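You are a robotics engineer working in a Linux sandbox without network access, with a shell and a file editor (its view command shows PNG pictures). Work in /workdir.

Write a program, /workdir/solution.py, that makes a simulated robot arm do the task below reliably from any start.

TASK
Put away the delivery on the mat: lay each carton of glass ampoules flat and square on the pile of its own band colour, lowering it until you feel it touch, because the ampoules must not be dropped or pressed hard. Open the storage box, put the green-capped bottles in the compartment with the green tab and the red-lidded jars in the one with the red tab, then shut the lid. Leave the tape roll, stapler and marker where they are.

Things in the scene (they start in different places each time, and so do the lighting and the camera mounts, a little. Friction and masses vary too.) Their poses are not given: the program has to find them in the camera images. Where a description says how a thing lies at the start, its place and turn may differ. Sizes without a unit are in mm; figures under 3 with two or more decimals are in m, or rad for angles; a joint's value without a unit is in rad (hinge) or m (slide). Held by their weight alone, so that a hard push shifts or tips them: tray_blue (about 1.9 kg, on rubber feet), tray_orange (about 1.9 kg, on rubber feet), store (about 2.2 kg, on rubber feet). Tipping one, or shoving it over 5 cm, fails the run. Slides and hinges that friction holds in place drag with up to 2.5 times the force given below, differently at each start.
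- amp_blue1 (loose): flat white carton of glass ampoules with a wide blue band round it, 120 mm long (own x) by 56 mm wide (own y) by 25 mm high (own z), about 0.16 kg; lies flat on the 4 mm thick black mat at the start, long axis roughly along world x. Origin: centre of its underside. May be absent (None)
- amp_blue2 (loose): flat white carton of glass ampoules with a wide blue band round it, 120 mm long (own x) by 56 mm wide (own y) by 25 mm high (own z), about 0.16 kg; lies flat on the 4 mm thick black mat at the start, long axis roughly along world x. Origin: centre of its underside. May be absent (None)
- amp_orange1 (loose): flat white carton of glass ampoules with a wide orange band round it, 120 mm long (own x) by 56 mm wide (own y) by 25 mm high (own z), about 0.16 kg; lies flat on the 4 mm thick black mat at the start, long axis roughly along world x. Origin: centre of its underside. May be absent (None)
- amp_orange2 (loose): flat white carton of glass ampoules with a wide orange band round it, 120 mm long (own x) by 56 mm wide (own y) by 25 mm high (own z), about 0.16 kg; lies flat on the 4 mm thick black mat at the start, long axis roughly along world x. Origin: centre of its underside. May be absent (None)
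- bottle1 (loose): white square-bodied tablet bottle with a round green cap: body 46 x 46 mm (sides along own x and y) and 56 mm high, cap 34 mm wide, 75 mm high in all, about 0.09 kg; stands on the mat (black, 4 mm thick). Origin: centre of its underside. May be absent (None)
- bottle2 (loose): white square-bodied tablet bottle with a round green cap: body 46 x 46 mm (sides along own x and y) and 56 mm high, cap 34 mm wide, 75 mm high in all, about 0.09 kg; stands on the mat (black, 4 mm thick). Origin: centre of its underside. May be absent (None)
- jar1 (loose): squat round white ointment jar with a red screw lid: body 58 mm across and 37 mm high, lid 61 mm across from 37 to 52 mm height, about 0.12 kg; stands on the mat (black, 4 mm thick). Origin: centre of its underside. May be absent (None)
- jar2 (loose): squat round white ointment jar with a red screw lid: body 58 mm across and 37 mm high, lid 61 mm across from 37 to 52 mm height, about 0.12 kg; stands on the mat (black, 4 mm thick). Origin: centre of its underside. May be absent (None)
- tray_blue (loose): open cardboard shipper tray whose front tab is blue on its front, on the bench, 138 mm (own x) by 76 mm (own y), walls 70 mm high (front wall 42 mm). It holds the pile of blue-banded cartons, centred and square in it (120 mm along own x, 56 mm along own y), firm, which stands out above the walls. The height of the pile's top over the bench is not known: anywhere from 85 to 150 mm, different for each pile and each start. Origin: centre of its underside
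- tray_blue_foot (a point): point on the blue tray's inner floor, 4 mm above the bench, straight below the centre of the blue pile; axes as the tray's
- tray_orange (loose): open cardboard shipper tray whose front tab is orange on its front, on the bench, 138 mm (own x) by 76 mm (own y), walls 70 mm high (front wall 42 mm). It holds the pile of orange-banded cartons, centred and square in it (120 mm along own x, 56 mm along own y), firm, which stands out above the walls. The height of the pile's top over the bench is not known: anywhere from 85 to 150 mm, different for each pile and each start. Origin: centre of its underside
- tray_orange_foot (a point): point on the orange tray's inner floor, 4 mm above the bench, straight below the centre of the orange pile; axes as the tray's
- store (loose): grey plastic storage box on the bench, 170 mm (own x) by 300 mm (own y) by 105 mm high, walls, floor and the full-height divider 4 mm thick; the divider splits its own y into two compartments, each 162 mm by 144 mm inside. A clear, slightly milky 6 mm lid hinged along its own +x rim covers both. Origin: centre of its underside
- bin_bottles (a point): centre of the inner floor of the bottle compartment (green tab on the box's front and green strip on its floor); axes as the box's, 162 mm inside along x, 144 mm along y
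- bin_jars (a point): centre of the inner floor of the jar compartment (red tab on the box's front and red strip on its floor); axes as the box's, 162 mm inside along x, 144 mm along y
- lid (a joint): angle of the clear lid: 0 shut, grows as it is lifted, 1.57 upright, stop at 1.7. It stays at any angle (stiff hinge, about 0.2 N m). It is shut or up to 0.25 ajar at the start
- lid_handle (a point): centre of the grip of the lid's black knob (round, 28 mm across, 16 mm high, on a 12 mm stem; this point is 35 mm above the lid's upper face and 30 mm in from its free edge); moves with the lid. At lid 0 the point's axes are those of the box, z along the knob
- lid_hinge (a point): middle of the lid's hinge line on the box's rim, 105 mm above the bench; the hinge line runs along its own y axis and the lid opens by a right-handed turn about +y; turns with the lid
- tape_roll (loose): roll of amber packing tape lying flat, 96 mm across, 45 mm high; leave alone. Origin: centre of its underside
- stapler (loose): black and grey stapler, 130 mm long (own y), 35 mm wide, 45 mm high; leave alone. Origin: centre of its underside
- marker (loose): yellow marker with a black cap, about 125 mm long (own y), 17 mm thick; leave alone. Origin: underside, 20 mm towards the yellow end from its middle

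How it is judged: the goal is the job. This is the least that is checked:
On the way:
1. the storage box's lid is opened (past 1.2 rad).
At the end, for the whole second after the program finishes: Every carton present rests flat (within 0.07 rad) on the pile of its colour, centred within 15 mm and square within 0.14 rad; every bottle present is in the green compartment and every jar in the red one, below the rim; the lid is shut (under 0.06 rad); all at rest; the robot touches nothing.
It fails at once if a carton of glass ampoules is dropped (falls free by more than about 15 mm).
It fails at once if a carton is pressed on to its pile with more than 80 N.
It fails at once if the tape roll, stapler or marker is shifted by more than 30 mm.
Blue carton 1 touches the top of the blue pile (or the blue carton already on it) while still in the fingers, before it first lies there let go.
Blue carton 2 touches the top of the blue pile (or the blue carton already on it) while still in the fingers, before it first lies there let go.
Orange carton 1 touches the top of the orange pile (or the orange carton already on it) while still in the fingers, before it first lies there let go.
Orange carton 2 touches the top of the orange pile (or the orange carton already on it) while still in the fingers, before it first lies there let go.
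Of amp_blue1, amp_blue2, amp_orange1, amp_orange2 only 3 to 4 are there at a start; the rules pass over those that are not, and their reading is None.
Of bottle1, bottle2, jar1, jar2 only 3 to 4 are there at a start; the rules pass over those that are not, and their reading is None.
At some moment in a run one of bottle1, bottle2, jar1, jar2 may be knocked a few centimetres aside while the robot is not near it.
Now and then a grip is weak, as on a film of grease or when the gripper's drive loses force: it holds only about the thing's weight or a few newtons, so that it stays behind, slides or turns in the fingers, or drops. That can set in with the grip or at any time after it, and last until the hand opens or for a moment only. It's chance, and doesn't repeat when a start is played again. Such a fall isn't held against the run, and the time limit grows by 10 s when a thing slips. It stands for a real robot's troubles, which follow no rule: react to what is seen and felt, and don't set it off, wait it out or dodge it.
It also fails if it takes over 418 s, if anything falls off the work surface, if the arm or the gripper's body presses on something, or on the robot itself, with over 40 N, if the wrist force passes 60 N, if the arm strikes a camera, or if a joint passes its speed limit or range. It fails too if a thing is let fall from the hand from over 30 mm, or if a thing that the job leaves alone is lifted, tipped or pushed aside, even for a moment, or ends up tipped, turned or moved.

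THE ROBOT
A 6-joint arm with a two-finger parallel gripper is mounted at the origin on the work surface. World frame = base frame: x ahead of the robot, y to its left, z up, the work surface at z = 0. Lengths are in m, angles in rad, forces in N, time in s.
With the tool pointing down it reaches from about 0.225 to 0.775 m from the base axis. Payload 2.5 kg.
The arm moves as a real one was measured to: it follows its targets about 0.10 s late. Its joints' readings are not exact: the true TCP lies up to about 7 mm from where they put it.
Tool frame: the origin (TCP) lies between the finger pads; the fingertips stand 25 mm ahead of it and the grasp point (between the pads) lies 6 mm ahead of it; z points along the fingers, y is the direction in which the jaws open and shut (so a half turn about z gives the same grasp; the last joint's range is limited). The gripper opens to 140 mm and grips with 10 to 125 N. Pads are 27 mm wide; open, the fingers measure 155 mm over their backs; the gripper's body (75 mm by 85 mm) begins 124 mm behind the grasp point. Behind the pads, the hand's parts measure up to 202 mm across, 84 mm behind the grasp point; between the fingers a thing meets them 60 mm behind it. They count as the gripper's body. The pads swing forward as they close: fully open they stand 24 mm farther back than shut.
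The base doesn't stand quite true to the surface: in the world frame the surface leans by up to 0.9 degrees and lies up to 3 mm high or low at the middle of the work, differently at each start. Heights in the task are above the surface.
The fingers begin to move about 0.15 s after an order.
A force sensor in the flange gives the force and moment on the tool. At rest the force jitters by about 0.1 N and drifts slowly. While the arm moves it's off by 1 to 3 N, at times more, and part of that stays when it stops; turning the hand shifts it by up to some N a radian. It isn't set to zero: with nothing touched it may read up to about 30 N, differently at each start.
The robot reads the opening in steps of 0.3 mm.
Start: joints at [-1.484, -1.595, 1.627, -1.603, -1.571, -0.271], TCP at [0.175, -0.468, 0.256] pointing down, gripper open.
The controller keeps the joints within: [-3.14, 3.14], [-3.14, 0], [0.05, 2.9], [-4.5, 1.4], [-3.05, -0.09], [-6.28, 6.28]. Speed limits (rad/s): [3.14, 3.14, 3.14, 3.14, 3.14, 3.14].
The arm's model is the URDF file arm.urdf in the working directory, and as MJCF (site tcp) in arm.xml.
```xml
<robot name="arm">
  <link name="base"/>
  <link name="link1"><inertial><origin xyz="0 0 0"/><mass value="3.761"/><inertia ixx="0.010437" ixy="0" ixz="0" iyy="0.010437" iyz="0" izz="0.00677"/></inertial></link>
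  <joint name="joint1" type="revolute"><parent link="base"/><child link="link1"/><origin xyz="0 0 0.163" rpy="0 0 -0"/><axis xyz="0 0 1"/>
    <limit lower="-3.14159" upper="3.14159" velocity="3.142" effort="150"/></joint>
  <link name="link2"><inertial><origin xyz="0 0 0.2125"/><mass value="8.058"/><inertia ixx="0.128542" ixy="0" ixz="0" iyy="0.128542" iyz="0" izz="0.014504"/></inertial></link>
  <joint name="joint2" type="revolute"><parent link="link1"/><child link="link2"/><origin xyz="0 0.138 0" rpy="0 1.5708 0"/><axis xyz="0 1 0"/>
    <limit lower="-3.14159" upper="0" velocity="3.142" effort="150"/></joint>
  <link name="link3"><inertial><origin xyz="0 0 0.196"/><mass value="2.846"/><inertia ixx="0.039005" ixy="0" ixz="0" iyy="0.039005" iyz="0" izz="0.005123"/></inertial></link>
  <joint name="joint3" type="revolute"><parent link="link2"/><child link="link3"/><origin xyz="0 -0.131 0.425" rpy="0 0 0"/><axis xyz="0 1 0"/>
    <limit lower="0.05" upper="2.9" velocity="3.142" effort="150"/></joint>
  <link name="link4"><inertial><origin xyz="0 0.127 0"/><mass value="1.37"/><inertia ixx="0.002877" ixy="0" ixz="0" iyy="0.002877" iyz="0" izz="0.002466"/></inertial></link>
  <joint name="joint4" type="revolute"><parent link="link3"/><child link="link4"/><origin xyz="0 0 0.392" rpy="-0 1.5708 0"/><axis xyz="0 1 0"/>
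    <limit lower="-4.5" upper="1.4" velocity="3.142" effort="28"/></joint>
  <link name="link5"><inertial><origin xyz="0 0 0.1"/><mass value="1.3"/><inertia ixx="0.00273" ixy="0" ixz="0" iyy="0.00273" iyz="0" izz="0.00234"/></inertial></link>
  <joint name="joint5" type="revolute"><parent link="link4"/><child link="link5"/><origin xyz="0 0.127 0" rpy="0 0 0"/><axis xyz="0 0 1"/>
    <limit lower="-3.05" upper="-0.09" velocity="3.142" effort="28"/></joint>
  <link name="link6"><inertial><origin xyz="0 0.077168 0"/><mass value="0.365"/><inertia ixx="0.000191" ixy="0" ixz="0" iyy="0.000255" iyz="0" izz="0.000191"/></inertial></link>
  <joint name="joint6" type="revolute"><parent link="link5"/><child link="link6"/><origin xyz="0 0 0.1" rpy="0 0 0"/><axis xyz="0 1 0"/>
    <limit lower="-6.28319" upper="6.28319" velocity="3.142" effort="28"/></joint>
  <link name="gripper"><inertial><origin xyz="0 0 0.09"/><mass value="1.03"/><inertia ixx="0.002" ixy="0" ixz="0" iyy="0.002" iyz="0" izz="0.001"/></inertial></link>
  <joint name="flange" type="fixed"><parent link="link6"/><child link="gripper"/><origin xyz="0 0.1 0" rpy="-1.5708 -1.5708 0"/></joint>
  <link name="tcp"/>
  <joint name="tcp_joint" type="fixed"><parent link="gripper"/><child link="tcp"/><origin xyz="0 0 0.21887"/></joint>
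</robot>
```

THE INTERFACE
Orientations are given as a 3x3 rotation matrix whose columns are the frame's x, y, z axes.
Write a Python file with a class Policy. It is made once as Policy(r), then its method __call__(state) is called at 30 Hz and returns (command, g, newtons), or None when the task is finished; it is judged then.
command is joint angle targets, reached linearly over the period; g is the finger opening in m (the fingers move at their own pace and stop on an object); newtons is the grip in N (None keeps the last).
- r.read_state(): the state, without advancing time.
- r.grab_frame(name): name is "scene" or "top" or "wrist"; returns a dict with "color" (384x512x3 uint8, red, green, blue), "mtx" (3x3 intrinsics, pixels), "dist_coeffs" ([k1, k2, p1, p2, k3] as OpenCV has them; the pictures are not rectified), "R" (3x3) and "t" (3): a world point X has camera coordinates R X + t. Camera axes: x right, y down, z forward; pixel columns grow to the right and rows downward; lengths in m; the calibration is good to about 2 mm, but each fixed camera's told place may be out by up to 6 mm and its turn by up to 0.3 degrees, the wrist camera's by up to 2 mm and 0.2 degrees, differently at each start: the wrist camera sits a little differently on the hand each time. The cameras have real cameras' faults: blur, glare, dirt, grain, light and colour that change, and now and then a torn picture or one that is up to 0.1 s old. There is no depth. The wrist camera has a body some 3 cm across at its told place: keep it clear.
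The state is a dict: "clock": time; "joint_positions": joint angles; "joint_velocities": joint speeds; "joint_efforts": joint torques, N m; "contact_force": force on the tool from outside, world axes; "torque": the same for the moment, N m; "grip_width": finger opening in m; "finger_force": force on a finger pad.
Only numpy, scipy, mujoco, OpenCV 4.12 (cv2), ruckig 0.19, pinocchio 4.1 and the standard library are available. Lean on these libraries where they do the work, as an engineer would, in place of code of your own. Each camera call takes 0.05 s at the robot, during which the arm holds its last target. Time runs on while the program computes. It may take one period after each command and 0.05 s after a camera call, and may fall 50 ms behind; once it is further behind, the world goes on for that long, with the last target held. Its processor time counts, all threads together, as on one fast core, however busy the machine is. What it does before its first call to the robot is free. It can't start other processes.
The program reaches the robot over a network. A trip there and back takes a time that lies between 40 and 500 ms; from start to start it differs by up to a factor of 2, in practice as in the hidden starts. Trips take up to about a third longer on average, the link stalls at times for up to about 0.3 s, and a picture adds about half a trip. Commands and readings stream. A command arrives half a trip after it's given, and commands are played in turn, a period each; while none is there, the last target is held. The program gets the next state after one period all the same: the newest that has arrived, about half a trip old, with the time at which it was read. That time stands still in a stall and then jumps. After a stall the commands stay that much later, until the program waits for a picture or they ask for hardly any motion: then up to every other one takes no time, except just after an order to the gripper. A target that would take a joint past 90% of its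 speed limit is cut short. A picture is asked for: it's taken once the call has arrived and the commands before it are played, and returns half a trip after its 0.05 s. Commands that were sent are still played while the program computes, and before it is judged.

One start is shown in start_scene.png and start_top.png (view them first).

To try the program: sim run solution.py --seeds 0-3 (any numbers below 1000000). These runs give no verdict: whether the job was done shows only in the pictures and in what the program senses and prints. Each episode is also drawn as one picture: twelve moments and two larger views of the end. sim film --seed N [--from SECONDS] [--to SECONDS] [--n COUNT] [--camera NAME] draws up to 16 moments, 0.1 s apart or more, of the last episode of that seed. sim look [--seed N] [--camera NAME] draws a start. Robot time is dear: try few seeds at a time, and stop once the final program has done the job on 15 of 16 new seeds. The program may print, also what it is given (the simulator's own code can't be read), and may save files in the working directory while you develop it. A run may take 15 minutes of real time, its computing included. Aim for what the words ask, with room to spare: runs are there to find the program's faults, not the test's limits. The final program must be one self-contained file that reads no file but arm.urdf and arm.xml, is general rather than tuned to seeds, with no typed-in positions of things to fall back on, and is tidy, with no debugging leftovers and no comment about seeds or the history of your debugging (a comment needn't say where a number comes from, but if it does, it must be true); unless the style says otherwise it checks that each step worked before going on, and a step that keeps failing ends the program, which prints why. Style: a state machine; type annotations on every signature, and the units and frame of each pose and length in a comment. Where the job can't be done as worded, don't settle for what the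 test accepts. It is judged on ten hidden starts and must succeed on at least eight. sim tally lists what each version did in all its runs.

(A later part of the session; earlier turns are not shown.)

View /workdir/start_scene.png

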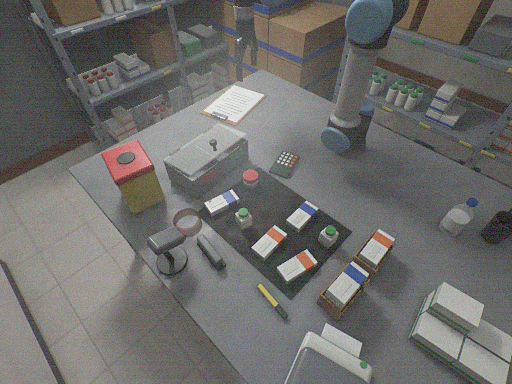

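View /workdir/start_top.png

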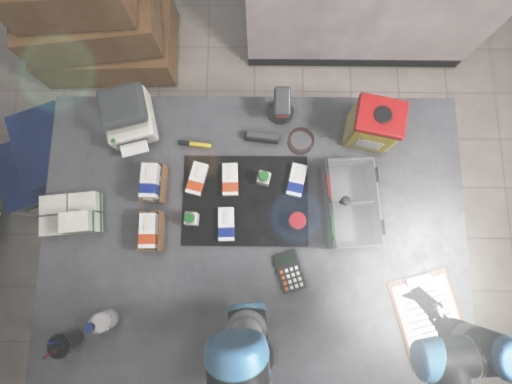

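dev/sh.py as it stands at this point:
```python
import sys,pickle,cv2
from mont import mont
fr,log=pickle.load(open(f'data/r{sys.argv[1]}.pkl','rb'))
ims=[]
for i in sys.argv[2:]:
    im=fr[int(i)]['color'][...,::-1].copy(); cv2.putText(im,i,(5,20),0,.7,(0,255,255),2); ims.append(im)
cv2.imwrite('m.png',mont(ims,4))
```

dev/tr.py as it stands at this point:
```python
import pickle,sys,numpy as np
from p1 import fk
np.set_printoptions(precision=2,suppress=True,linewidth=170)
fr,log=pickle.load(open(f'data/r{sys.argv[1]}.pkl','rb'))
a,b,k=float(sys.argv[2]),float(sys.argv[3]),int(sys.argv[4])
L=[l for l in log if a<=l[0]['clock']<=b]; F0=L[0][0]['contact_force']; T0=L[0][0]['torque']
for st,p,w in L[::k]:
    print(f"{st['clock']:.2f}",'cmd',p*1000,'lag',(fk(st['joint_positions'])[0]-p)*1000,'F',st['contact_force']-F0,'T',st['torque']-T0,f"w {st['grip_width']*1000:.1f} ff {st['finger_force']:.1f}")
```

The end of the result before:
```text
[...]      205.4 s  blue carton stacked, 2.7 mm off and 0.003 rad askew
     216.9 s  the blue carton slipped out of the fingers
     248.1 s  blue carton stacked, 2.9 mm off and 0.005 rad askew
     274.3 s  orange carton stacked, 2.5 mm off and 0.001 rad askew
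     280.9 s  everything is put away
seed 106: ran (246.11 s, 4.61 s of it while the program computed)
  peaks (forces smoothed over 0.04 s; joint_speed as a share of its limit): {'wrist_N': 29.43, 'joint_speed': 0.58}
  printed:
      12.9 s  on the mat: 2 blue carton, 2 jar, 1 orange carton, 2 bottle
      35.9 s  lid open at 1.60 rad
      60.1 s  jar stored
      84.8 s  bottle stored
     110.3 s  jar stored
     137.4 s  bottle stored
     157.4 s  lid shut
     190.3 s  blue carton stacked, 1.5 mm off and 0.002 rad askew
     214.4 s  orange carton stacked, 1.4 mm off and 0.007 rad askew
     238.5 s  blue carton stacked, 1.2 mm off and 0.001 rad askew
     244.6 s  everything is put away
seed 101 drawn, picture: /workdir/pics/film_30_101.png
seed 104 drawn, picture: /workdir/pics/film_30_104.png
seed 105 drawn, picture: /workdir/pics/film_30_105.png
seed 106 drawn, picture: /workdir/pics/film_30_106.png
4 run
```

```bash
cd /workdir; sim run solution.py --seeds 107-110 | grep -vE "stored$|lid shut|lid open"; sim run solution.py --seeds 111-114 | grep -vE "stored$|lid shut|lid open"
```

```text
seed 107: ran (254.22 s, 4.77 s of it while the program computed)
  peaks (forces smoothed over 0.04 s; joint_speed as a share of its limit): {'wrist_N': 26.5, 'joint_speed': 0.54}
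  printed:
      13.2 s  on the mat: 2 orange carton, 2 blue carton, 2 jar, 1 bottle
      91.8 s  PICK failed: the jar has moved
     171.3 s  blue carton stacked, 1.1 mm off and 0.001 rad askew
     197.1 s  blue carton stacked, 1.2 mm off and 0.001 rad askew
     221.9 s  orange carton stacked, 1.1 mm off and 0.000 rad askew
     246.5 s  orange carton stacked, 1.3 mm off and 0.001 rad askew
     252.7 s  everything is put away
seed 108: ran (308.76 s, 7.12 s of it while the program computed)
  peaks (forces smoothed over 0.04 s; joint_speed as a share of its limit): {'wrist_N': 26.25, 'joint_speed': 0.63}
  printed:
      13.2 s  on the mat: 2 blue carton, 2 jar, 2 orange carton, 2 bottle
      67.2 s  PICK failed: the bottle has moved
      77.3 s  the bottle slipped out of the fingers
     118.1 s  the jar slipped out of the fingers
     226.9 s  blue carton stacked, 1.4 mm off and 0.003 rad askew
     251.9 s  blue carton stacked, 1.6 mm off and 0.003 rad askew
     276.5 s  orange carton stacked, 1.1 mm off and 0.001 rad askew
     300.7 s  orange carton stacked, 1.4 mm off and 0.000 rad askew
     307.1 s  everything is put away
seed 109: ran (277.28 s, 5.31 s of it while the program computed)
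  peaks (forces smoothed over 0.04 s; joint_speed as a share of its limit): {'wrist_N': 27.82, 'joint_speed': 0.66}
  printed:
      13.2 s  on the mat: 2 orange carton, 2 blue carton, 2 jar, 2 bottle
     196.3 s  blue carton stacked, 3.6 mm off and 0.002 rad askew
     220.7 s  blue carton stacked, 3.9 mm off and 0.003 rad askew
     245.4 s  orange carton stacked, 3.3 mm off and 0.002 rad askew
     269.1 s  orange carton stacked, 3.7 mm off and 0.004 rad askew
     275.7 s  everything is put away
seed 110: ran (256.42 s, 5.85 s of it while the program computed)
  peaks (forces smoothed over 0.04 s; joint_speed as a share of its limit): {'wrist_N': 27.13, 'joint_speed': 0.63}
  printed:
      13.1 s  on the mat: 2 orange carton, 1 blue carton, 2 jar, 2 bottle
     117.5 s  PICK failed: the jar has moved
     199.4 s  orange carton stacked, 1.6 mm off and 0.007 rad askew
     224.0 s  orange carton stacked, 1.8 mm off and 0.003 rad askew
     248.7 s  blue carton stacked, 1.6 mm off and 0.001 rad askew
     254.9 s  everything is put away
seed 107 drawn, picture: /workdir/pics/film_34_107.png
seed 108 drawn, picture: /workdir/pics/film_34_108.png
seed 109 drawn, picture: /workdir/pics/film_34_109.png
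seed 110 drawn, picture: /workdir/pics/film_34_110.png
4 run
seed 111: ran (259.99 s, 5.99 s of it while the program computed)
  peaks (forces smoothed over 0.04 s; joint_speed as a share of its limit): {'wrist_N': 26.33, 'joint_speed': 0.61}
  printed:
      13.9 s  on the mat: 1 blue carton, 2 orange carton, 2 jar, 2 bottle
      71.1 s  PICK failed: the bottle has moved
     202.8 s  orange carton stacked, 1.5 mm off and 0.004 rad askew
     227.9 s  blue carton stacked, 1.8 mm off and 0.002 rad askew
     251.9 s  orange carton stacked, 1.5 mm off and 0.002 rad askew
     258.4 s  everything is put away
seed 112: ran (262.52 s, 5.47 s of it while the program computed)
  peaks (forces smoothed over 0.04 s; joint_speed as a share of its limit): {'wrist_N': 29.33, 'joint_speed': 0.66}
  printed:
      14.0 s  on the mat: 2 orange carton, 2 blue carton, 2 bottle, 1 jar
     176.8 s  orange carton stacked, 2.4 mm off and 0.002 rad askew
     202.2 s  blue carton stacked, 2.0 mm off and 0.000 rad askew
     228.2 s  orange carton stacked, 2.3 mm off and 0.004 rad askew
     254.2 s  blue carton stacked, 2.2 mm off and 0.001 rad askew
     260.9 s  everything is put away
seed 113: ran (269.77 s, 5.17 s of it while the program computed)
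  peaks (forces smoothed over 0.04 s; joint_speed as a share of its limit): {'wrist_N': 24.2, 'joint_speed': 0.64}
  printed:
      12.8 s  on the mat: 2 orange carton, 2 blue carton, 2 jar, 2 bottle
     189.6 s  orange carton stacked, 2.0 mm off and 0.000 rad askew
     213.8 s  blue carton stacked, 1.8 mm off and 0.000 rad askew
     237.9 s  orange carton stacked, 2.2 mm off and 0.001 rad askew
     262.1 s  blue carton stacked, 2.0 mm off and 0.001 rad askew
     268.3 s  everything is put away
seed 114: ran (78.39 s, 5.29 s of it while the program computed)
  peaks (forces smoothed over 0.04 s; joint_speed as a share of its limit): {'wrist_N': 21.52, 'joint_speed': 0.54}
  printed:
      13.8 s  on the mat: 2 orange carton, 2 blue carton, 3 bottle, 2 jar
      50.8 s  PICK failed: the hand met something on its way down
      59.5 s  PICK failed: the hand met something on its way down
      68.1 s  PICK failed: the hand met something on its way down
      76.8 s  PICK failed: the hand met something on its way down
      76.8 s  stopping: PICK failed 4 times in a row
seed 111 drawn, picture: /workdir/pics/film_38_111.png
seed 112 drawn, picture: /workdir/pics/film_38_112.png
seed 113 drawn, picture: /workdir/pics/film_38_113.png
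seed 114 drawn, picture: /workdir/pics/film_38_114.png
4 run
```

```bash
cd /workdir; mv data/r* old/; cat solution.py dev/hook.py > dbg.py; cat >> dbg.py <<'E'
_Z=Policy
class Policy(_Z):
    def __call__(s,st):
        if st['clock']>53: s.save(); return None
        return super().__call__(st)
    def plan_grasp(s,t):
        r=super().plan_grasp(t); s.note_(f'{_d(t)} {r}'); return r
E
sim run dbg.py --seeds 114 >/dev/null; cat data/r*.txt; id=$(basename data/r*.txt .txt); python dev/sh.py ${id#r} 0 2 4 5 6 15 16 -1; python dev/tr.py ${id#r} 47 50.5 5
```

View /workdir/m.png

```text
   0.0      find_mat #2 cpu0.04 [0.53  0.02  0.004]
  13.8      find_things #8 cpu0.48 ORANGE[0] [ 0.4581  0.1052 -0.0013] -0.074 s0.86 | ORANGE[0] [ 0.4651 -0.0224 -0.0011] -0.296 s0.84 | BLUE[0] [ 0.6187  0.1781 -0.001 ] 0.059 s0.82 | BLUE[0] [0.4688 0.2078 0.006 ] 0.151 s0.82
  13.8      find_things #8 cpu0.39 GREEN[0] [ 0.4223 -0.108   0.0016] 0.818 s0.80 | RED[0] [ 0.6109 -0.0621  0.003 ] 0.000 s0.78 | RED[0] [0.621  0.0544 0.0028] -0.000 s0.74 | GREEN[0] [ 0.529  -0.2214  0.0016] 1.368 s0.72 | GREEN[0] [ 0.5392 -0.135   0.0015] 1.372 s0.68
  13.8      bench [ 0.5449  0.028  -0.0003] [ 0.0168 -0.0154  0.    ]
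  13.8      find_pile #8 cpu0.50 BLUE[] [0.3043 0.3406 0.1192] 0.103 s0.81
  13.8      find_pile #8 cpu0.80 ORANGE[] [0.5247 0.4344 0.0573] 0.071 s0.80
  13.8      find_box #8 cpu1.26 RED[] [ 0.4537 -0.3999  0.0009] -1.599 s0.64
  13.8 == on the mat: 2 orange carton, 2 blue carton, 3 bottle, 2 jar
  21.9      box RED[] [ 0.4606 -0.3974  0.0009] -1.588 s0.52
  25.1      find_knob #12 cpu0.04 (0.07644651733699886, array([ 0.4605, -0.3432,  0.1585]))
  38.5      find_knob #14 cpu0.03 (1.5951205631155498, array([ 0.4577, -0.5271,  0.246 ]))
  38.5 == lid open at 1.60 rad
  41.0      box RED[] [ 0.4621 -0.3976  0.0009] -1.591 s0.67
  41.5      GREEN[0] [ 0.4223 -0.108   0.0016] 0.818 s0.80 Grasp(pos=array([ 0.4223, -0.108 ,  0.057 ]), yaw=0.817625313798862, opening=0.07, width=0.046, room=0.012)
  41.5      RED[0] [ 0.6109 -0.0621  0.003 ] 0.000 s0.78 Grasp(pos=array([ 0.6109, -0.0621,  0.0587]), yaw=0.7853981928129037, opening=0.08499999999999999, width=0.061, room=0.012)
  41.5      RED[0] [0.621  0.0544 0.0028] -0.000 s0.74 Grasp(pos=array([0.621 , 0.0544, 0.0585]), yaw=0.7853981370232739, opening=0.08499999999999999, width=0.061, room=0.012)
  41.5      GREEN[0] [ 0.529  -0.2214  0.0016] 1.368 s0.72 Grasp(pos=array([ 0.529 , -0.2214,  0.0869]), yaw=0.8446181369545509, opening=0.058, width=0.034, room=0.012)
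  41.5      GREEN[0] [ 0.5392 -0.135   0.0015] 1.372 s0.68 Grasp(pos=array([ 0.5392, -0.135 ,  0.0568]), yaw=1.3715017402961829, opening=0.07, width=0.046, room=0.012)
  41.5      GREEN[0] [ 0.529  -0.2214  0.0016] 1.368 s0.72 Grasp(pos=array([ 0.529 , -0.2214,  0.0869]), yaw=0.8446181369545509, opening=0.058, width=0.034, room=0.012)
  44.8      find_things #17 cpu0.12 GREEN[0] [ 0.5291 -0.22   -0.0007] 1.301 s0.75 | GREEN[0] [ 0.4249 -0.1075 -0.0015] 0.787 s0.72 | RED[0] [ 0.6132 -0.0605  0.0032] -0.000 s0.57
  44.8      GREEN[0] [ 0.5291 -0.22   -0.0007] 1.301 s0.75 Grasp(pos=array([ 0.5291, -0.22  ,  0.0846]), yaw=0.7770069826771109, opening=0.058, width=0.034, room=0.012)
  50.2 == PICK failed: the hand met something on its way down
  50.3      GREEN[0] [ 0.4249 -0.1075 -0.0015] 0.787 s0.72 Grasp(pos=array([ 0.4249, -0.1075,  0.0538]), yaw=0.7868222710244588, opening=0.07, width=0.046, room=0.012)
  50.3      RED[0] [ 0.6132 -0.0605  0.0032] -0.000 s0.57 Grasp(pos=array([ 0.6132, -0.0605,  0.0589]), yaw=0.7853981447970089, opening=0.08499999999999999, width=0.061, room=0.012)
  50.3      RED[0] [0.621  0.0544 0.0028] -0.000 s0.74 Grasp(pos=array([0.621 , 0.0544, 0.0585]), yaw=0.7853981370232739, opening=0.08499999999999999, width=0.061, room=0.012)
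  50.3      GREEN[0] [ 0.5392 -0.135   0.0015] 1.372 s0.68 Grasp(pos=array([ 0.5392, -0.135 ,  0.0568]), yaw=1.3715017402961829, opening=0.07, width=0.046, room=0.012)
  50.3      GREEN[0] [ 0.5291 -0.22   -0.0007] 1.301 s0.75 Grasp(pos=array([ 0.5291, -0.22  ,  0.0846]), yaw=0.7770069826771109, opening=0.058, width=0.034, room=0.012)
  50.3      GREEN[0] [ 0.5291 -0.22   -0.0007] 1.301 s0.75 Grasp(pos=array([ 0.5291, -0.22  ,  0.0846]), yaw=0.7770069826771109, opening=0.058, width=0.034, room=0.012)
47.02 cmd [ 529.11 -220.02  116.21] lag [ 0.29 -0.19 78.45] F [0. 0. 0.] T [0. 0. 0.] w 58.0 ff 0.0
47.20 cmd [ 529.11 -220.02  114.32] lag [ 0.11 -0.07 38.78] F [ 0.56 -0.13 -1.02] T [0.02 0.01 0.01] w 58.0 ff 0.0
47.38 cmd [ 529.11 -220.02  114.32] lag [-0.25  0.17  8.83] F [-0.89  0.4  -0.17] T [ 0.    0.01 -0.01] w 58.0 ff 0.0
47.54 cmd [ 529.11 -220.02  114.32] lag [-0.12  0.07  0.49] F [-0.4  -0.33 -0.53] T [-0.   -0.01 -0.01] w 58.0 ff 0.0
47.70 cmd [ 529.11 -220.02  114.32] lag [-0.02  0.01 -0.03] F [-0.29 -0.66  0.1 ] T [ 0.02 -0.01  0.01] w 58.0 ff 0.0
47.88 cmd [ 529.11 -220.02  112.46] lag [ 0.01 -0.    1.86] F [-0.23 -0.54  0.2 ] T [ 0.02 -0.02  0.  ] w 58.0 ff 0.0
48.05 cmd [ 529.11 -220.02  105.41] lag [0.01 0.   8.91] F [-0.18 -0.56  0.38] T [ 0.02 -0.01  0.01] w 58.0 ff 0.0
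48.21 cmd [ 529.11 -220.02  104.36] lag [ 0.05 -0.03  9.52] F [0.29 0.27 0.39] T [-0.   -0.   -0.01] w 58.0 ff 0.0
48.38 cmd [ 529.11 -220.02  100.02] lag [ 0.03 -0.01  8.1 ] F [-0.2 -0.7 -0.4] T [ 0.   -0.02 -0.  ] w 58.0 ff 0.0
48.55 cmd [ 529.11 -220.02   95.09] lag [-0.04  0.03  9.49] F [-0.26 -0.97  0.5 ] T [0.01 0.   0.01] w 58.0 ff 0.0
48.70 cmd [ 529.11 -220.02   90.16] lag [ 0.04 -0.04 11.88] F [-0.14 -0.34  0.03] T [ 0.01 -0.01  0.  ] w 58.0 ff 0.0
48.85 cmd [ 529.11 -220.02   85.38] lag [ 0.01 -0.   12.29] F [ 0.02 -0.92 -0.38] T [ 0.01 -0.01  0.  ] w 58.0 ff 0.0
49.01 cmd [ 529.11 -220.02   84.6 ] lag [0.01 0.   8.39] F [0.35 0.34 0.71] T [-0.02 -0.   -0.02] w 58.0 ff 0.0
49.19 cmd [ 529.11 -220.02   84.6 ] lag [-0.01  0.01  3.05] F [ 0.06 -0.32 -0.27] T [ 0.   -0.01 -0.01] w 58.0 ff 0.0
49.35 cmd [ 529.11 -220.02   84.6 ] lag [ 0.18 -0.04  1.07] F [-4.64  2.89 18.77] T [1.71 2.15 0.09] w 58.0 ff 9.3
49.53 cmd [ 529.11 -220.02   84.6 ] lag [ 0.23 -0.05  1.1 ] F [-4.77  3.36 18.8 ] T [1.73 2.21 0.08] w 58.0 ff 9.2
49.71 cmd [ 529.11 -220.02   85.4 ] lag [ 0.22 -0.05  0.29] F [-4.92  3.31 18.51] T [1.74 2.2  0.08] w 58.0 ff 9.2
49.88 cmd [ 529.11 -220.02   95.51] lag [ 0.23 -0.05 -9.82] F [-5.26  3.11 18.49] T [1.74 2.2  0.08] w 58.0 ff 9.2
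50.05 cmd [ 529.11 -220.02  108.52] lag [  0.17  -0.02 -22.73] F [-4.16  3.01 15.63] T [1.51 1.9  0.07] w 58.0 ff 7.9
50.21 cmd [ 529.11 -220.02  114.29] lag [ -0.11   0.1  -24.28] F [ 0.76 -0.29 -0.91] T [-0.    0.01 -0.01] w 58.0 ff 0.0
```

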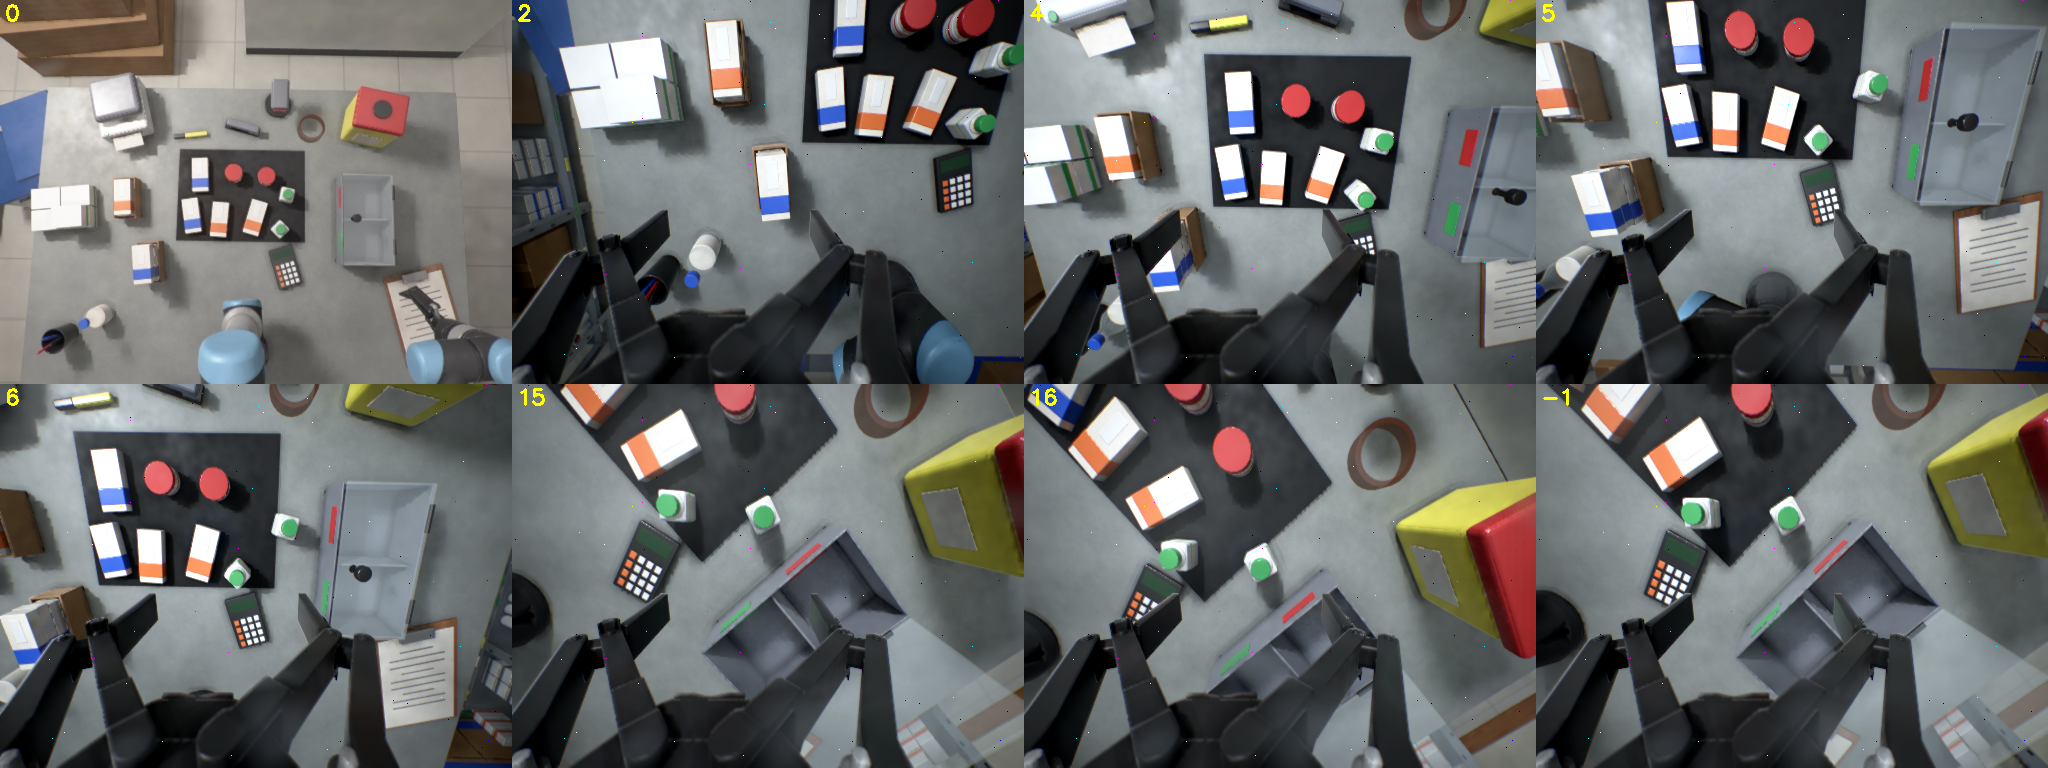

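```bash
cd /workdir; cat solution.py > cal.py; cat >> cal.py <<'E'
class Policy(Policy):
    def choose(s):
        a=s.arm; out=[]
        for t in [t for t in s.things if t.shape.colour in CARTON_COLOURS][:2]:
            s.target=t; t=yield from s.locate_target()
            g=plan_grid(t.pos,(.1,.1),.01).reshape(-1,3); g=g[s.off_mat(g)<-.02]
            ok=np.min([b.plan_distance(g)-(.06 if b.centre[2]>.045 else .028) for b in s.obstacles()],0)>0
            if not ok.any(): continue
            g=g[ok]; p=g[np.linalg.norm(g-t.pos,axis=1).argmin()]
            a.opening=0.0; yield from a.move(np.array([*p[:2],a.pos[2]])); yield from a.set_fingers(0.0)
            z=s.mat_level(p)+.025; yield from a.move_to_height(z+.014,.15); r=yield from a.feel_down(z+.004,z-.012,lambda:False)
            print(r,'touch-plane %.1f  close-plane %.1f'%((a.pos[2]-z)*1e3,(t.pos[2]-s.mat_level(t.pos))*1e3)); yield from a.move_to_height(.2)
        return State.DONE
E
sim run cal.py --seeds 114,12,0,109 | grep -E "seed|touch"
```

```text
seed 114: stopped at 33.26 s: the program stopped with an error, or used up its computing time (33.26 s, 4.12 s of it while the program computed)
    True touch-plane 6.7  close-plane 4.2
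seed 12: stopped at 32.44 s: the program stopped with an error, or used up its computing time (32.44 s, 3.64 s of it while the program computed)
    True touch-plane 7.1  close-plane 5.2
seed 0: stopped at 34.82 s: the program stopped with an error, or used up its computing time (34.82 s, 4.65 s of it while the program computed)
    True touch-plane 4.0  close-plane 4.9
seed 109: ran (39.94 s, 3.64 s of it while the program computed)
    True touch-plane 4.4  close-plane 3.6
    True touch-plane 5.3  close-plane 4.0
seed 0 drawn, picture: /workdir/pics/film_43_0.png
seed 12 drawn, picture: /workdir/pics/film_43_12.png
seed 109 drawn, picture: /workdir/pics/film_43_109.png
seed 114 drawn, picture: /workdir/pics/film_43_114.png
```

```bash
cd /workdir; wc -l solution.py; sed -n 1,520p solution.py
```

```bash
cd /workdir; sed -n 520,1020p solution.py
```

```bash
cd /workdir; sed -n 1020,1600p solution.py
```

```text
1594 solution.py
"""Put away a pharmacy delivery: cartons on their piles, bottles and jars in the box.

Conventions: lengths in m, angles in rad, forces in N, times in s. Poses are in the
world (robot base) frame unless a comment names another. A thing's own frame has its
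origin at the centre of its underside as it rests, z up. The hand always points down;
its yaw is the heading of the tool's x axis, the side the wrist camera is on.

The file has five parts: outline models, vision, clearances, the arm, and the state machine.
"""
from __future__ import annotations

from collections import Counter
from collections.abc import Callable, Generator, Iterable, Sequence
from dataclasses import dataclass, replace
from enum import Enum, IntEnum, auto
from functools import cache
from itertools import product
from typing import Any

import cv2
import mujoco
import numpy as np
import ruckig
from scipy import ndimage, optimize
from scipy.spatial.transform import Rotation

cv2.setNumThreads(1)

Array = np.ndarray
EX, EY, EZ = np.eye(3)

# Sizes (m), each in the thing's own frame.
MAT = np.array([0.33, 0.46, 0.004])
CARTON = np.array([0.120, 0.056, 0.025])
BAND_X = (-0.046, -0.012)                   # where the coloured band runs round a carton
TRAY = np.array([0.138, 0.076, 0.070])
PILE_TOPS = (0.085, 0.150)                  # range of a pile's height at the start
BOX = np.array([0.170, 0.300, 0.105])
WALL = 0.004                                # the box's walls, floor and divider
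BIN_Y = 0.074                               # compartment centres, either side of the divider
MARK_Y = 0.075                              # centres of their coloured tabs and strips
HINGE = np.array([0.085, 0.0, 0.105])       # box frame
KNOB = np.array([-0.140, 0.0, 0.041])       # from the hinge, in the lid's frame
KNOB_WIDTH = 0.028
TAPE_WIDTH = 0.096
CLUTTER_HEIGHT = 0.045                      # the tallest of the things to leave alone


def turn(axis: Array, angle: float | Array) -> Array:
    """Rotation matrix (or a stack of them) by angle (rad) about a unit axis."""
    return Rotation.from_rotvec(np.multiply.outer(angle, axis)).as_matrix()


def heading(rot: Array) -> float:
    """The direction (rad) in the plan of a frame's x axis."""
    return float(np.arctan2(rot[1, 0], rot[0, 0]))


def wrap(angle: float, period: float = 2 * np.pi) -> float:
    """The equivalent of angle (rad) that is nearest to zero."""
    return (angle + period / 2) % period - period / 2


# --------------------------------------------------------------------------------------
# Outline models
# --------------------------------------------------------------------------------------

class Tone(IntEnum):
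    """Picture channels; every modelled edge has more of its tone on its inner side."""
    RED = 0
    GREEN = 1
    BLUE = 2
    ORANGE = 3
    LIGHT = 4
    DARK = 5


COLOURS = (Tone.RED, Tone.GREEN, Tone.BLUE, Tone.ORANGE)
CARTON_COLOURS = (Tone.BLUE, Tone.ORANGE)
CONTAINER_COLOURS = (Tone.RED, Tone.GREEN)
NAMES = {Tone.RED: "jar", Tone.GREEN: "bottle",
         Tone.BLUE: "blue carton", Tone.ORANGE: "orange carton"}


@dataclass(frozen=True)
class Edges:
    """Sample points along a model's edges, in the model's own frame."""
    point: Array    # (n, 3) m
    along: Array    # (n, 3) direction of the edge
    inward: Array   # (n, 3) direction to the side that has the tone
    face_a: Array   # (n, 3) normals of the two faces that meet in the edge
    face_b: Array
    tone: Array     # (n,)
    crease: Array   # (n,) weight while both faces are seen; on the silhouette it is 1

    def __add__(self, other: Edges) -> Edges:
        return Edges(*(np.concatenate(pair)
                       for pair in zip(vars(self).values(), vars(other).values())))

    def only(self, keep: Array) -> Edges:
        return Edges(*(column[keep] for column in vars(self).values()))

    def moved(self, rot: Array, shift: Sequence[float] | Array) -> Edges:
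        """The edges turned by rot, then shifted (m)."""
        return Edges(self.point @ rot.T + shift, self.along @ rot.T, self.inward @ rot.T,
                     self.face_a @ rot.T, self.face_b @ rot.T, self.tone, self.crease)


def segment(start: Array, end: Array, inward: Array, faces: tuple[Array, Array],
            tone: Tone, crease: float) -> Edges:
    """One straight edge from start to end (m, model frame), sampled about every 9 mm."""
    length = np.linalg.norm(end - start)
    count = max(1, round(length / 0.009))
    points = start + np.outer((np.arange(count) + 0.5) / count, end - start)
    vectors = (np.tile(v, (count, 1)) for v in ((end - start) / length, inward, *faces))
    return Edges(points, *vectors, np.full(count, int(tone)), np.full(count, crease))


def join(parts: Iterable[Edges]) -> Edges:
    first, *rest = parts
    return sum(rest, first)


def rectangle(length: float, width: float) -> Array:
    """Corners (m, anticlockwise in the xy plane) of a centred rectangle."""
    return np.array([[1, 1, 0], [-1, 1, 0], [-1, -1, 0], [1, -1, 0]]) * [length / 2, width / 2, 0]


def circle(diameter: float, sides: int = 20) -> Array:
    """Corners (m) of a polygon whose sides touch a centred circle in the xy plane."""
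    return turn(EZ, np.arange(sides) * 2 * np.pi / sides) @ EX * diameter / 2 / np.cos(np.pi / sides)


def prism(corners: Array, low: float, high: float, tone: Tone, crease: float = 0.0) -> Edges:
    """Edges of an upright convex prism between two heights (m); crease is for its top."""
    sides = np.cross(np.roll(corners, -1, axis=0) - corners, EZ)
    sides /= np.linalg.norm(sides, axis=1, keepdims=True)
    parts = []
    for i, (a, b) in enumerate(zip(corners, np.roll(corners, -1, axis=0))):
        side, last = sides[i], sides[i - 1]
        parts += [segment(a + high * EZ, b + high * EZ, -side - 0.05 * EZ, (side, EZ), tone, crease),
                  segment(a + low * EZ, b + low * EZ, EZ - side, (side, -EZ), tone, 0.0),
                  segment(a + low * EZ, a + high * EZ, -side - last, (side, last), tone, 0.0)]
    return join(parts)


def patch(length: float, width: float, tone: Tone) -> Edges:
    """Border of a rectangle (m) painted on the xy plane and facing +z."""
    corners = rectangle(length, width)
    return join(segment(a, b, np.cross(EZ, b - a), (EZ, EZ), tone, 1.0)
                for a, b in zip(corners, np.roll(corners, -1, axis=0)))


def carton_edges(colour: Tone, crease: float) -> Edges:
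    body = prism(rectangle(*CARTON[:2]), 0.0, CARTON[2], Tone.LIGHT, crease)
    in_band = (body.point[:, 0] > BAND_X[0]) & (body.point[:, 0] < BAND_X[1])
    body = replace(body, tone=np.where(in_band, int(colour), body.tone))
    half = CARTON[1] / 2
    return body + join(segment(np.array([x, -half, CARTON[2]]), np.array([x, half, CARTON[2]]),
                               inward, (EZ, EZ), colour, 1.0)
                       for x, inward in zip(BAND_X, (EX, -EX)))


@dataclass(frozen=True)
class Grip:
    """A way to grip a thing from above, across its middle, with the jaws along its y."""
    width: float            # m
    tips: float             # m, height of the fingertips over its underside
    any_yaw: bool = False   # the part gripped is round


@dataclass(frozen=True)
class Shape:
    """One way in which one kind of thing rests. Lengths in m, in the thing's own frame."""
    colour: Tone
    edges: Edges
    spot: Array                     # centre of the coloured patch
    size: Array                     # length, width, height
    symmetry: float                 # turn (rad) after which it looks the same; 0 if round
    grips: tuple[Grip, ...] = ()    # the preferred one first
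    tumbled: bool = False           # not the way it was delivered


def carton_shape(colour: Tone) -> Shape:
    return Shape(colour, carton_edges(colour, 0.0), np.array([np.mean(BAND_X), 0, CARTON[2]]),
                 CARTON, 2 * np.pi, (Grip(CARTON[1], 0.007),))


def pile_shape(colour: Tone) -> Shape:
    """The top carton of a pile, of which only the upper face has an outline."""
    edges = carton_edges(colour, 0.4)
    return replace(carton_shape(colour), edges=edges.only(edges.point[:, 2] > CARTON[2] - 1e-6))


def bottle_shapes() -> list[Shape]:
    """A bottle standing, and lying with its cap towards +x."""
    corner = np.array([[0.023, 0.019, 0], [0.019, 0.023, 0]])
    square = np.concatenate([corner @ turn(EZ, k * np.pi / 2).T for k in range(4)])
    edges = prism(square, 0.001, 0.054, Tone.LIGHT) + prism(circle(0.034, 16), 0.060, 0.075, Tone.GREEN)
    lying = edges.moved(turn(EY, np.pi / 2), [-0.0375, 0, 0.023])
    return [Shape(Tone.GREEN, edges, 0.073 * EZ, np.array([0.046, 0.046, 0.075]), np.pi / 2,
                  (Grip(0.046, 0.032), Grip(0.034, 0.061, any_yaw=True))),
            Shape(Tone.GREEN, lying, np.array([0.030, 0, 0.032]), np.array([0.075, 0.046, 0.046]),
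                  2 * np.pi, (Grip(0.046, 0.014),), tumbled=True)]


def jar_shapes() -> list[Shape]:
    """A jar standing, upside down, and on its side with its lid towards +y."""
    body = prism(circle(0.058), 0.0, 0.037, Tone.LIGHT)
    edges = body.only(body.point[:, 2] < 0.036) + prism(circle(0.061), 0.037, 0.052, Tone.RED)
    size = np.array([0.061, 0.061, 0.052])
    return [Shape(Tone.RED, edges, 0.052 * EZ, size, 0.0, (Grip(0.061, 0.034, any_yaw=True),)),
            Shape(Tone.RED, edges.moved(turn(EX, np.pi), 0.052 * EZ), 0.010 * EZ, size, 0.0,
                  (Grip(0.058, 0.028, any_yaw=True),), tumbled=True),
            Shape(Tone.RED, edges.moved(turn(EX, -np.pi / 2), [0, -0.026, 0.030]),
                  np.array([0, 0.020, 0.045]), np.array([0.061, 0.052, 0.061]), 2 * np.pi,
                  (Grip(0.052, 0.024),), tumbled=True)]


def box_shape(red_side: int) -> Shape:
    """The box's tabs, floor strips and hinge barrels; red is at own y of sign red_side."""
    facing_front = turn(EY, -np.pi / 2)
    red, green = (np.array([-BOX[0] / 2 - 0.001, side * MARK_Y, 0.073]) for side in (red_side, -red_side))
    barrel = prism(circle(0.009, 8), -0.025, 0.025, Tone.DARK)
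    strips = join(patch(0.020, 0.090, colour).moved(np.eye(3), [-0.060, side * MARK_Y, WALL])
                  for colour, side in ((Tone.RED, red_side), (Tone.GREEN, -red_side)))
    over_wall = np.tile([1.0, 0.0, 0.1], (len(strips.tone), 1))     # the front wall hides them
    strips = replace(strips, face_a=over_wall, face_b=over_wall, crease=0.5 * strips.crease)
    edges = join([strips, patch(0.030, 0.070, Tone.RED).moved(facing_front, red),
                  patch(0.030, 0.070, Tone.GREEN).moved(facing_front, green),
                  *(barrel.moved(turn(EX, np.pi / 2), HINGE + [0.002, y, 0]) for y in (-0.09, 0.09))])
    return Shape(Tone.RED, edges, red, BOX, 2 * np.pi)


RESTING = {Tone.RED: jar_shapes(), Tone.GREEN: bottle_shapes(),      # the usual way first
           **{colour: [carton_shape(colour)] for colour in CARTON_COLOURS}}
PILES = {colour: pile_shape(colour) for colour in CARTON_COLOURS}
BOXES = [box_shape(1), box_shape(-1)]
TAPE_EDGES = prism(circle(TAPE_WIDTH), 0.0, CLUTTER_HEIGHT, Tone.DARK)
MAT_EDGES = patch(*MAT[:2], Tone.DARK)
KNOB_EDGES = prism(circle(KNOB_WIDTH, 16), -0.008, 0.008, Tone.DARK)   # about the grip's centre


@dataclass(frozen=True, eq=False)
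class Thing:
    shape: Shape
    pos: Array      # m, world
    yaw: float      # rad, heading of its own x axis
    score: float    # 0 to 1, how well its outline matched the pictures

    def at(self, offset: Sequence[float] | Array) -> Array:
        """World position (m) of a point given in the thing's own frame."""
        return self.pos + turn(EZ, self.yaw) @ offset

    def local(self, point: Array) -> Array:
        """A world point (m) in the thing's own frame."""
        return (point - self.pos) @ turn(EZ, self.yaw)

    @property
    def top(self) -> float:
        """World height (m) of its upper face."""
        return self.pos[2] + self.shape.size[2]


# --------------------------------------------------------------------------------------
# Vision
# --------------------------------------------------------------------------------------

HUES = {Tone.RED: (-30, -18, 7, 14), Tone.GREEN: (85, 105, 158, 170),    # trapezoids, degrees
        Tone.BLUE: (168, 178, 245, 260), Tone.ORANGE: (7, 14, 63, 75)}
GRID = 0.004            # m, cell of the plan-view maps
HALF_CONTRAST = 20.0    # grey levels across an edge that count as half a match
MIN_SCORE = 0.42        # least match for a thing to count as seen
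SURE_SCORE = 0.55       # a match below this calls for more pictures
MIN_BOX_SCORE = 0.22    # the box's markings are seldom all in sight at once


class View:
    """A rectified picture split into tone channels, with its camera."""

    def __init__(self, frame: dict[str, Any], hidden: Iterable[Array] = ()) -> None:
        """hidden holds the corners (m, world) of convex bodies that block the view."""
        self.matrix = frame["mtx"] @ frame["R"]
        self.centre = -frame["R"].T @ frame["t"]    # m, world
        self.focal = frame["mtx"][0, 0]             # pixels
        image = cv2.undistort(cv2.medianBlur(frame["color"], 3), frame["mtx"], frame["dist_coeffs"])
        self.tones = self._split(image.astype(np.float32))
        self.clear = np.zeros(image.shape[:2], np.uint8)
        self.clear[4:-4, 4:-4] = 1
        for corners in hidden:
            cv2.fillConvexPoly(self.clear, cv2.convexHull(self.project(corners)[0].astype(np.int32)), 0)

    @staticmethod
    def _split(image: Array) -> Array:
        """Even out the colour cast and the exposure, and return one plane per Tone."""
        pixels = image[::4, ::4].reshape(-1, 3)
        top, bottom = pixels.max(axis=1), pixels.min(axis=1)
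        grey = pixels[(bottom > 45) & (top < 245) & (bottom > 0.6 * top)]
        level = np.median(grey, axis=0) if len(grey) > 200 else np.full(3, 150, np.float32)
        balance = level.mean() / level
        image = np.minimum(image * balance, 255 * balance.min()) * np.clip(150 / level.mean(), 1, 1.8)
        hue, saturation, value = cv2.split(cv2.cvtColor(image.astype(np.float32), cv2.COLOR_RGB2HSV))
        hue[hue > 300] -= 360
        chroma = saturation * value
        planes = [chroma * np.interp(hue, HUES[colour], (0, 1, 1, 0)) for colour in COLOURS]
        return np.array(planes + [value - chroma, -value], np.float32)

    def project(self, points: Array) -> tuple[Array, Array]:
        """Pixels (..., 2) and depths (m) of world points (m)."""
        ray = (points - self.centre) @ self.matrix.T
        depth = np.maximum(ray[..., 2], 1e-3)
        return ray[..., :2] / depth[..., None], depth

    def index(self, pixels: Array) -> tuple[Array, Array]:
        """Row and column of the nearest pixel of the picture."""
        rows, columns = self.clear.shape
        return (np.clip(pixels[..., 1] + 0.5, 0, rows - 1).astype(int),
                np.clip(pixels[..., 0] + 0.5, 0, columns - 1).astype(int))

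    def outline(self, edges: Edges, rot: Array, pos: Array) -> tuple[Array, Array, Array, Array]:
        """Pixels, inward unit normals, weights and depths (m) of the edges' samples.

        rot (3, 3) is the model's turn and pos (b, 3) a batch of places (m, world).
        """
        edges = edges.moved(rot, np.zeros(3))
        points = edges.point + pos[:, None]
        pixels, depth = self.project(points)
        eye = self.centre - pos
        seen_a, seen_b = (eye @ face.T > (face * edges.point).sum(axis=1)
                          for face in (edges.face_a, edges.face_b))
        weight = (seen_a ^ seen_b) + (seen_a & seen_b) * edges.crease
        plane = np.cross(edges.along, points - self.centre)
        inward = np.where((seen_a ^ seen_b)[..., None], -edges.face_a - edges.face_b, edges.inward)
        normal = (plane @ np.linalg.inv(self.matrix))[..., :2]
        normal /= np.linalg.norm(normal, axis=-1, keepdims=True) + 1e-12
        normal *= np.sign((plane * inward).sum(axis=-1, keepdims=True))
        return pixels, normal, weight, depth


def match(edges: Edges, rot: Array, pos: Array, views: Sequence[View], reach: float) -> Array:
    """How well (0 to 1) the pictures step up in tone across the edges, for each place in pos.

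    pos is (b, 3) in m, world; the tones are read reach (m) to either side of each edge.
    Only the best two views count, because glare can wipe out a colour in the others.
    """
    scores = []
    for view in views:
        pixels, normal, weight, depth = view.outline(edges, rot, pos)
        step = normal * np.maximum(reach * view.focal / depth, 1.5)[..., None]
        inner, outer = (view.tones[(edges.tone, *view.index(pixels + side * step))] for side in (1, -1))
        rise = np.maximum(inner - np.where(edges.tone < Tone.LIGHT, 1.3, 1.0) * outer, 0)
        matched = view.clear[view.index(pixels)] * rise / (rise + HALF_CONTRAST)
        scores.append((weight * matched).sum(axis=1) / (weight.sum(axis=1) + 1))
    return np.sort(scores, axis=0)[-2:].mean(axis=0)


def find_edges(view: View, edges: Edges, rot: Array, pos: Array,
               reach: float) -> tuple[Array, Array, Array, Array, Array]:
    """Look up to reach (m) to either side of the model's edges for those in the picture.

    Returns the samples (m, from pos along world axes), the pixels found, the normals,
    the weights, and +1 or -1 for whether the inner side is the brighter.
    """
    pixels, normal, weight, depth = (a[0] for a in view.outline(edges, rot, pos[None]))
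    span = max(2.0, reach * view.focal / float(np.median(depth)))
    offsets = np.arange(-np.ceil(min(span, 12)) - 1.5, np.ceil(min(span, 12)) + 1.6, 0.5)
    line = pixels[:, None] + offsets[:, None] * normal[:, None]
    columns, rows = line[..., 0].astype(np.float32), line[..., 1].astype(np.float32)
    profiles = np.array([cv2.remap(plane, columns, rows, cv2.INTER_LINEAR) for plane in view.tones])
    slopes = ndimage.gaussian_filter1d(profiles, 1.6, axis=2, order=1, mode="nearest")
    each = np.arange(len(pixels))
    slope = slopes[edges.tone, each]
    washed_out = (edges.tone < Tone.LIGHT) & (slope.max(axis=1) < 2.0)
    slope[washed_out] = 0.1 * slopes[Tone.LIGHT, washed_out]
    peak = 1 + np.argmax((slope * np.exp(-0.5 * (offsets / span) ** 2))[:, 1:-1], axis=1)
    before, best, after = (slope[each, peak + k] for k in (-1, 0, 1))
    fraction = np.clip(0.5 * (after - before) / np.maximum(2 * best - before - after, 1e-6), -1, 1)
    found = pixels + (offsets[peak] + 0.5 * fraction)[:, None] * normal
    weight = weight * view.clear[view.index(found)] * (best > 1.0) * best / (np.abs(best) + 5.0)
    return edges.point @ rot.T, found, normal, weight, -np.sign(slopes[Tone.DARK, each, peak])


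def refine(edges: Edges, rot: Array, pos: Array, views: Sequence[View],
           spread: Sequence[float]) -> tuple[Array, Array]:
    """Fit a model's turn and place (m, world) to the edges in the pictures.

    spread is how far the given pose may be out: x, y, z (m) and turns about the world's
    axes (rad). A seventh unknown takes up the growth (pixels) of bright areas by blur.
    """
    prior = np.diag(1 / np.array([*spread, 0.4]) ** 2)
    change = np.zeros(7)
    for reach in (0.007, 0.006, 0.004, 0.003, 0.002, 0.002):
        turned = Rotation.from_rotvec(change[3:6]).as_matrix() @ rot
        hessian, gradient = prior.copy(), -prior @ change
        for view in views:
            arm, found, normal, weight, brighter = find_edges(view, edges, turned, pos + change[:3], reach)
            pixels, depth = view.project(pos + change[:3] + arm)
            by_shift = (normal @ view.matrix[:2]
                        - (normal * pixels).sum(axis=1)[:, None] * view.matrix[2]) / depth[:, None]
            jacobian = np.c_[by_shift, np.cross(arm, by_shift), -brighter]
            error = ((found - pixels) * normal).sum(axis=1) + brighter * change[6]
            weight = weight / (1 + (error * depth / (0.5 * reach * view.focal)) ** 2)
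            hessian += jacobian.T @ (weight[:, None] * jacobian)
            gradient += jacobian.T @ (weight * error)
        change += np.linalg.solve(hessian, gradient)
    return Rotation.from_rotvec(change[3:6]).as_matrix() @ rot, pos + change[:3]


def fit(shape: Shape, pos: Array, yaw: float, views: Sequence[View], height_spread: float) -> Thing:
    """Refine a rough pose (m, rad, world) whose height is good to height_spread (m)."""
    rot, pos = refine(shape.edges, turn(EZ, yaw), pos, views,
                      (0.02, 0.02, height_spread, 0.005, 0.005, 0.3 if shape.symmetry else 1e-4))
    coloured = shape.edges.tone < Tone.LIGHT
    colour_score, plain_score = (float(match(shape.edges.only(part), rot, pos[None], views, 0.003)[0])
                                 for part in (coloured, ~coloured))
    if shape.tumbled:       # a stripe of colour alone is no proof: the white body must show too
        return Thing(shape, pos, heading(rot), float(np.sqrt(colour_score * plain_score)) - 0.05)
    if not shape.symmetry:  # from above, a jar's lid hides its body
        plain_score = max(plain_score, 0.6 * colour_score)
    return Thing(shape, pos, heading(rot), 0.65 * colour_score + 0.35 * plain_score)


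def plan_grid(centre: Array, half: Sequence[float] | Array, step: float) -> Array:
    """Level grid (nx, ny, 3) of world points (m) reaching half (m) either way from centre."""
    xs, ys = (np.arange(-round(h / step), round(h / step) + 1) * step for h in half[:2])
    return centre + np.stack(np.meshgrid(xs, ys, 0.0, indexing="ij"), axis=-1)[:, :, 0]


def colour_spots(colour: Tone, views: Sequence[View], centre: Array, half: Sequence[float] | Array,
                 heights: Sequence[float] | Array, count: int) -> list[Array]:
    """The places (m, world), at any of the heights, where the views best agree on a colour."""
    grid = np.array([plan_grid(np.array([*centre[:2], z]), half, GRID) for z in heights])
    votes = []
    for view in views:
        index = view.index(view.project(grid)[0])
        amount = np.maximum(view.tones[colour][index] - 15, 0)
        votes.append(view.clear[index] * amount / (amount + 40))
    agreed = ndimage.gaussian_filter(np.sort(votes, axis=0)[-3:].mean(axis=0), (0, 2.5, 2.5))
    peaks = (agreed == ndimage.maximum_filter(agreed, (5, 9, 9))) & (agreed > 0.06)
    return list(grid[peaks][np.argsort(-agreed[peaks])[:count]])


def fit_at_spot(shape: Shape, spot: Array, views: Sequence[View], slack: float,
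                height_spread: float) -> Thing:
    """The best pose of a shape whose coloured patch is within slack (m) of spot (m, world)."""
    sparse = shape.edges.only(slice(None, None, 2 if shape.symmetry > np.pi else 1))
    places = plan_grid(spot, (slack, slack), 0.006).reshape(-1, 3)
    trials = []
    for yaw in np.arange(0, max(shape.symmetry, 0.1), np.pi / 15):
        rot = turn(EZ, yaw)
        scores = match(sparse, rot, places - rot @ shape.spot, views, 0.006)
        trials.append((scores.max(), yaw, places[scores.argmax()] - rot @ shape.spot))
    trials.sort(key=lambda trial: -trial[0])
    return max((fit(shape, pos, yaw, views, height_spread) for _, yaw, pos in trials[:2]),
               key=lambda thing: thing.score)


def distinct(things: Iterable[Thing], least: float = MIN_SCORE) -> list[Thing]:
    """Things that score at least least, best first, less those inside a better one."""
    kept: list[Thing] = []
    for thing in sorted(things, key=lambda thing: -thing.score):
        if thing.score > least and not any(
                (np.abs(other.local(thing.pos)[:2]) < other.shape.size[:2] / 2 + 0.012).all()
                for other in kept):
            kept.append(thing)
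    return kept


def find_things(colours: Iterable[Tone], views: Sequence[View], centre: Array,
                half: Sequence[float] | Array, height: Callable[[Array], float],
                tumbled: bool = False) -> list[Thing]:
    """Things within half (m, world x and y) of centre (m, world).

    height gives the level (m, world) of what they stand on at a place. With tumbled,
    they are also looked for on their sides and upside down.
    """
    found = []
    for colour in colours:
        for shape in RESTING[colour] if tumbled else RESTING[colour][:1]:
            slack = 0.006 if not shape.tumbled else 0.012 if shape.symmetry else 0.036
            for spot in colour_spots(colour, views, centre, half, [height(centre) + shape.spot[2]], 4):
                spot[2] = height(spot) + shape.spot[2]
                found.append(fit_at_spot(shape, spot, views, slack, 0.003))
    return distinct(found)


def fit_pile(pile: Thing, views: Sequence[View], rises: Array) -> Thing:
    """Refit a pile's top carton, trying it higher by each of rises (m) and a little aside."""
    rot = turn(EZ, pile.yaw)
    places = np.array([plan_grid(pile.pos + rise * EZ, (0.012, 0.012), 0.004) for rise in rises]).reshape(-1, 3)
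    best = places[match(pile.shape.edges, rot, places, views, 0.004).argmax()]
    return fit(pile.shape, best, pile.yaw, views, 0.01)


def find_pile(colour: Tone, views: Sequence[View], areas: Iterable[tuple[Array, Sequence[float]]],
              tops: Array) -> Thing | None:
    """The top carton of a pile whose upper face is at one of tops (m, world).

    areas are the centres (m, world) and half sizes (m) of the places to search.
    """
    rough = distinct((fit_at_spot(PILES[colour], spot, views, 0.012, 0.01) for centre, half in areas
                      for spot in colour_spots(colour, views, centre, half, tops, 3)), 0.2)
    found = distinct(fit_pile(pile, views, tops - pile.top) for pile in rough[:2])
    return found[0] if found else None


def find_box(views: Sequence[View], areas: Iterable[tuple[Array, Sequence[float]]]) -> Thing | None:
    """The storage box; areas are centres (m, world) and half sizes (m) to seek its red tab in."""
    spots = [spot for centre, half in areas
             for spot in colour_spots(Tone.RED, views, centre, half, [BOXES[0].spot[2]], 3)]
    found = distinct((fit_at_spot(shape, spot, views, 0.012, 0.004) for spot in spots for shape in BOXES),
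                     MIN_BOX_SCORE)
    return found[0] if found else None


def knob_pose(box: Thing, angle: float) -> tuple[Array, Array]:
    """Turn and place (m, world) of the knob's grip with the lid at angle (rad)."""
    return turn(EZ, box.yaw) @ turn(EY, angle), box.at(HINGE + turn(EY, angle) @ KNOB)
```

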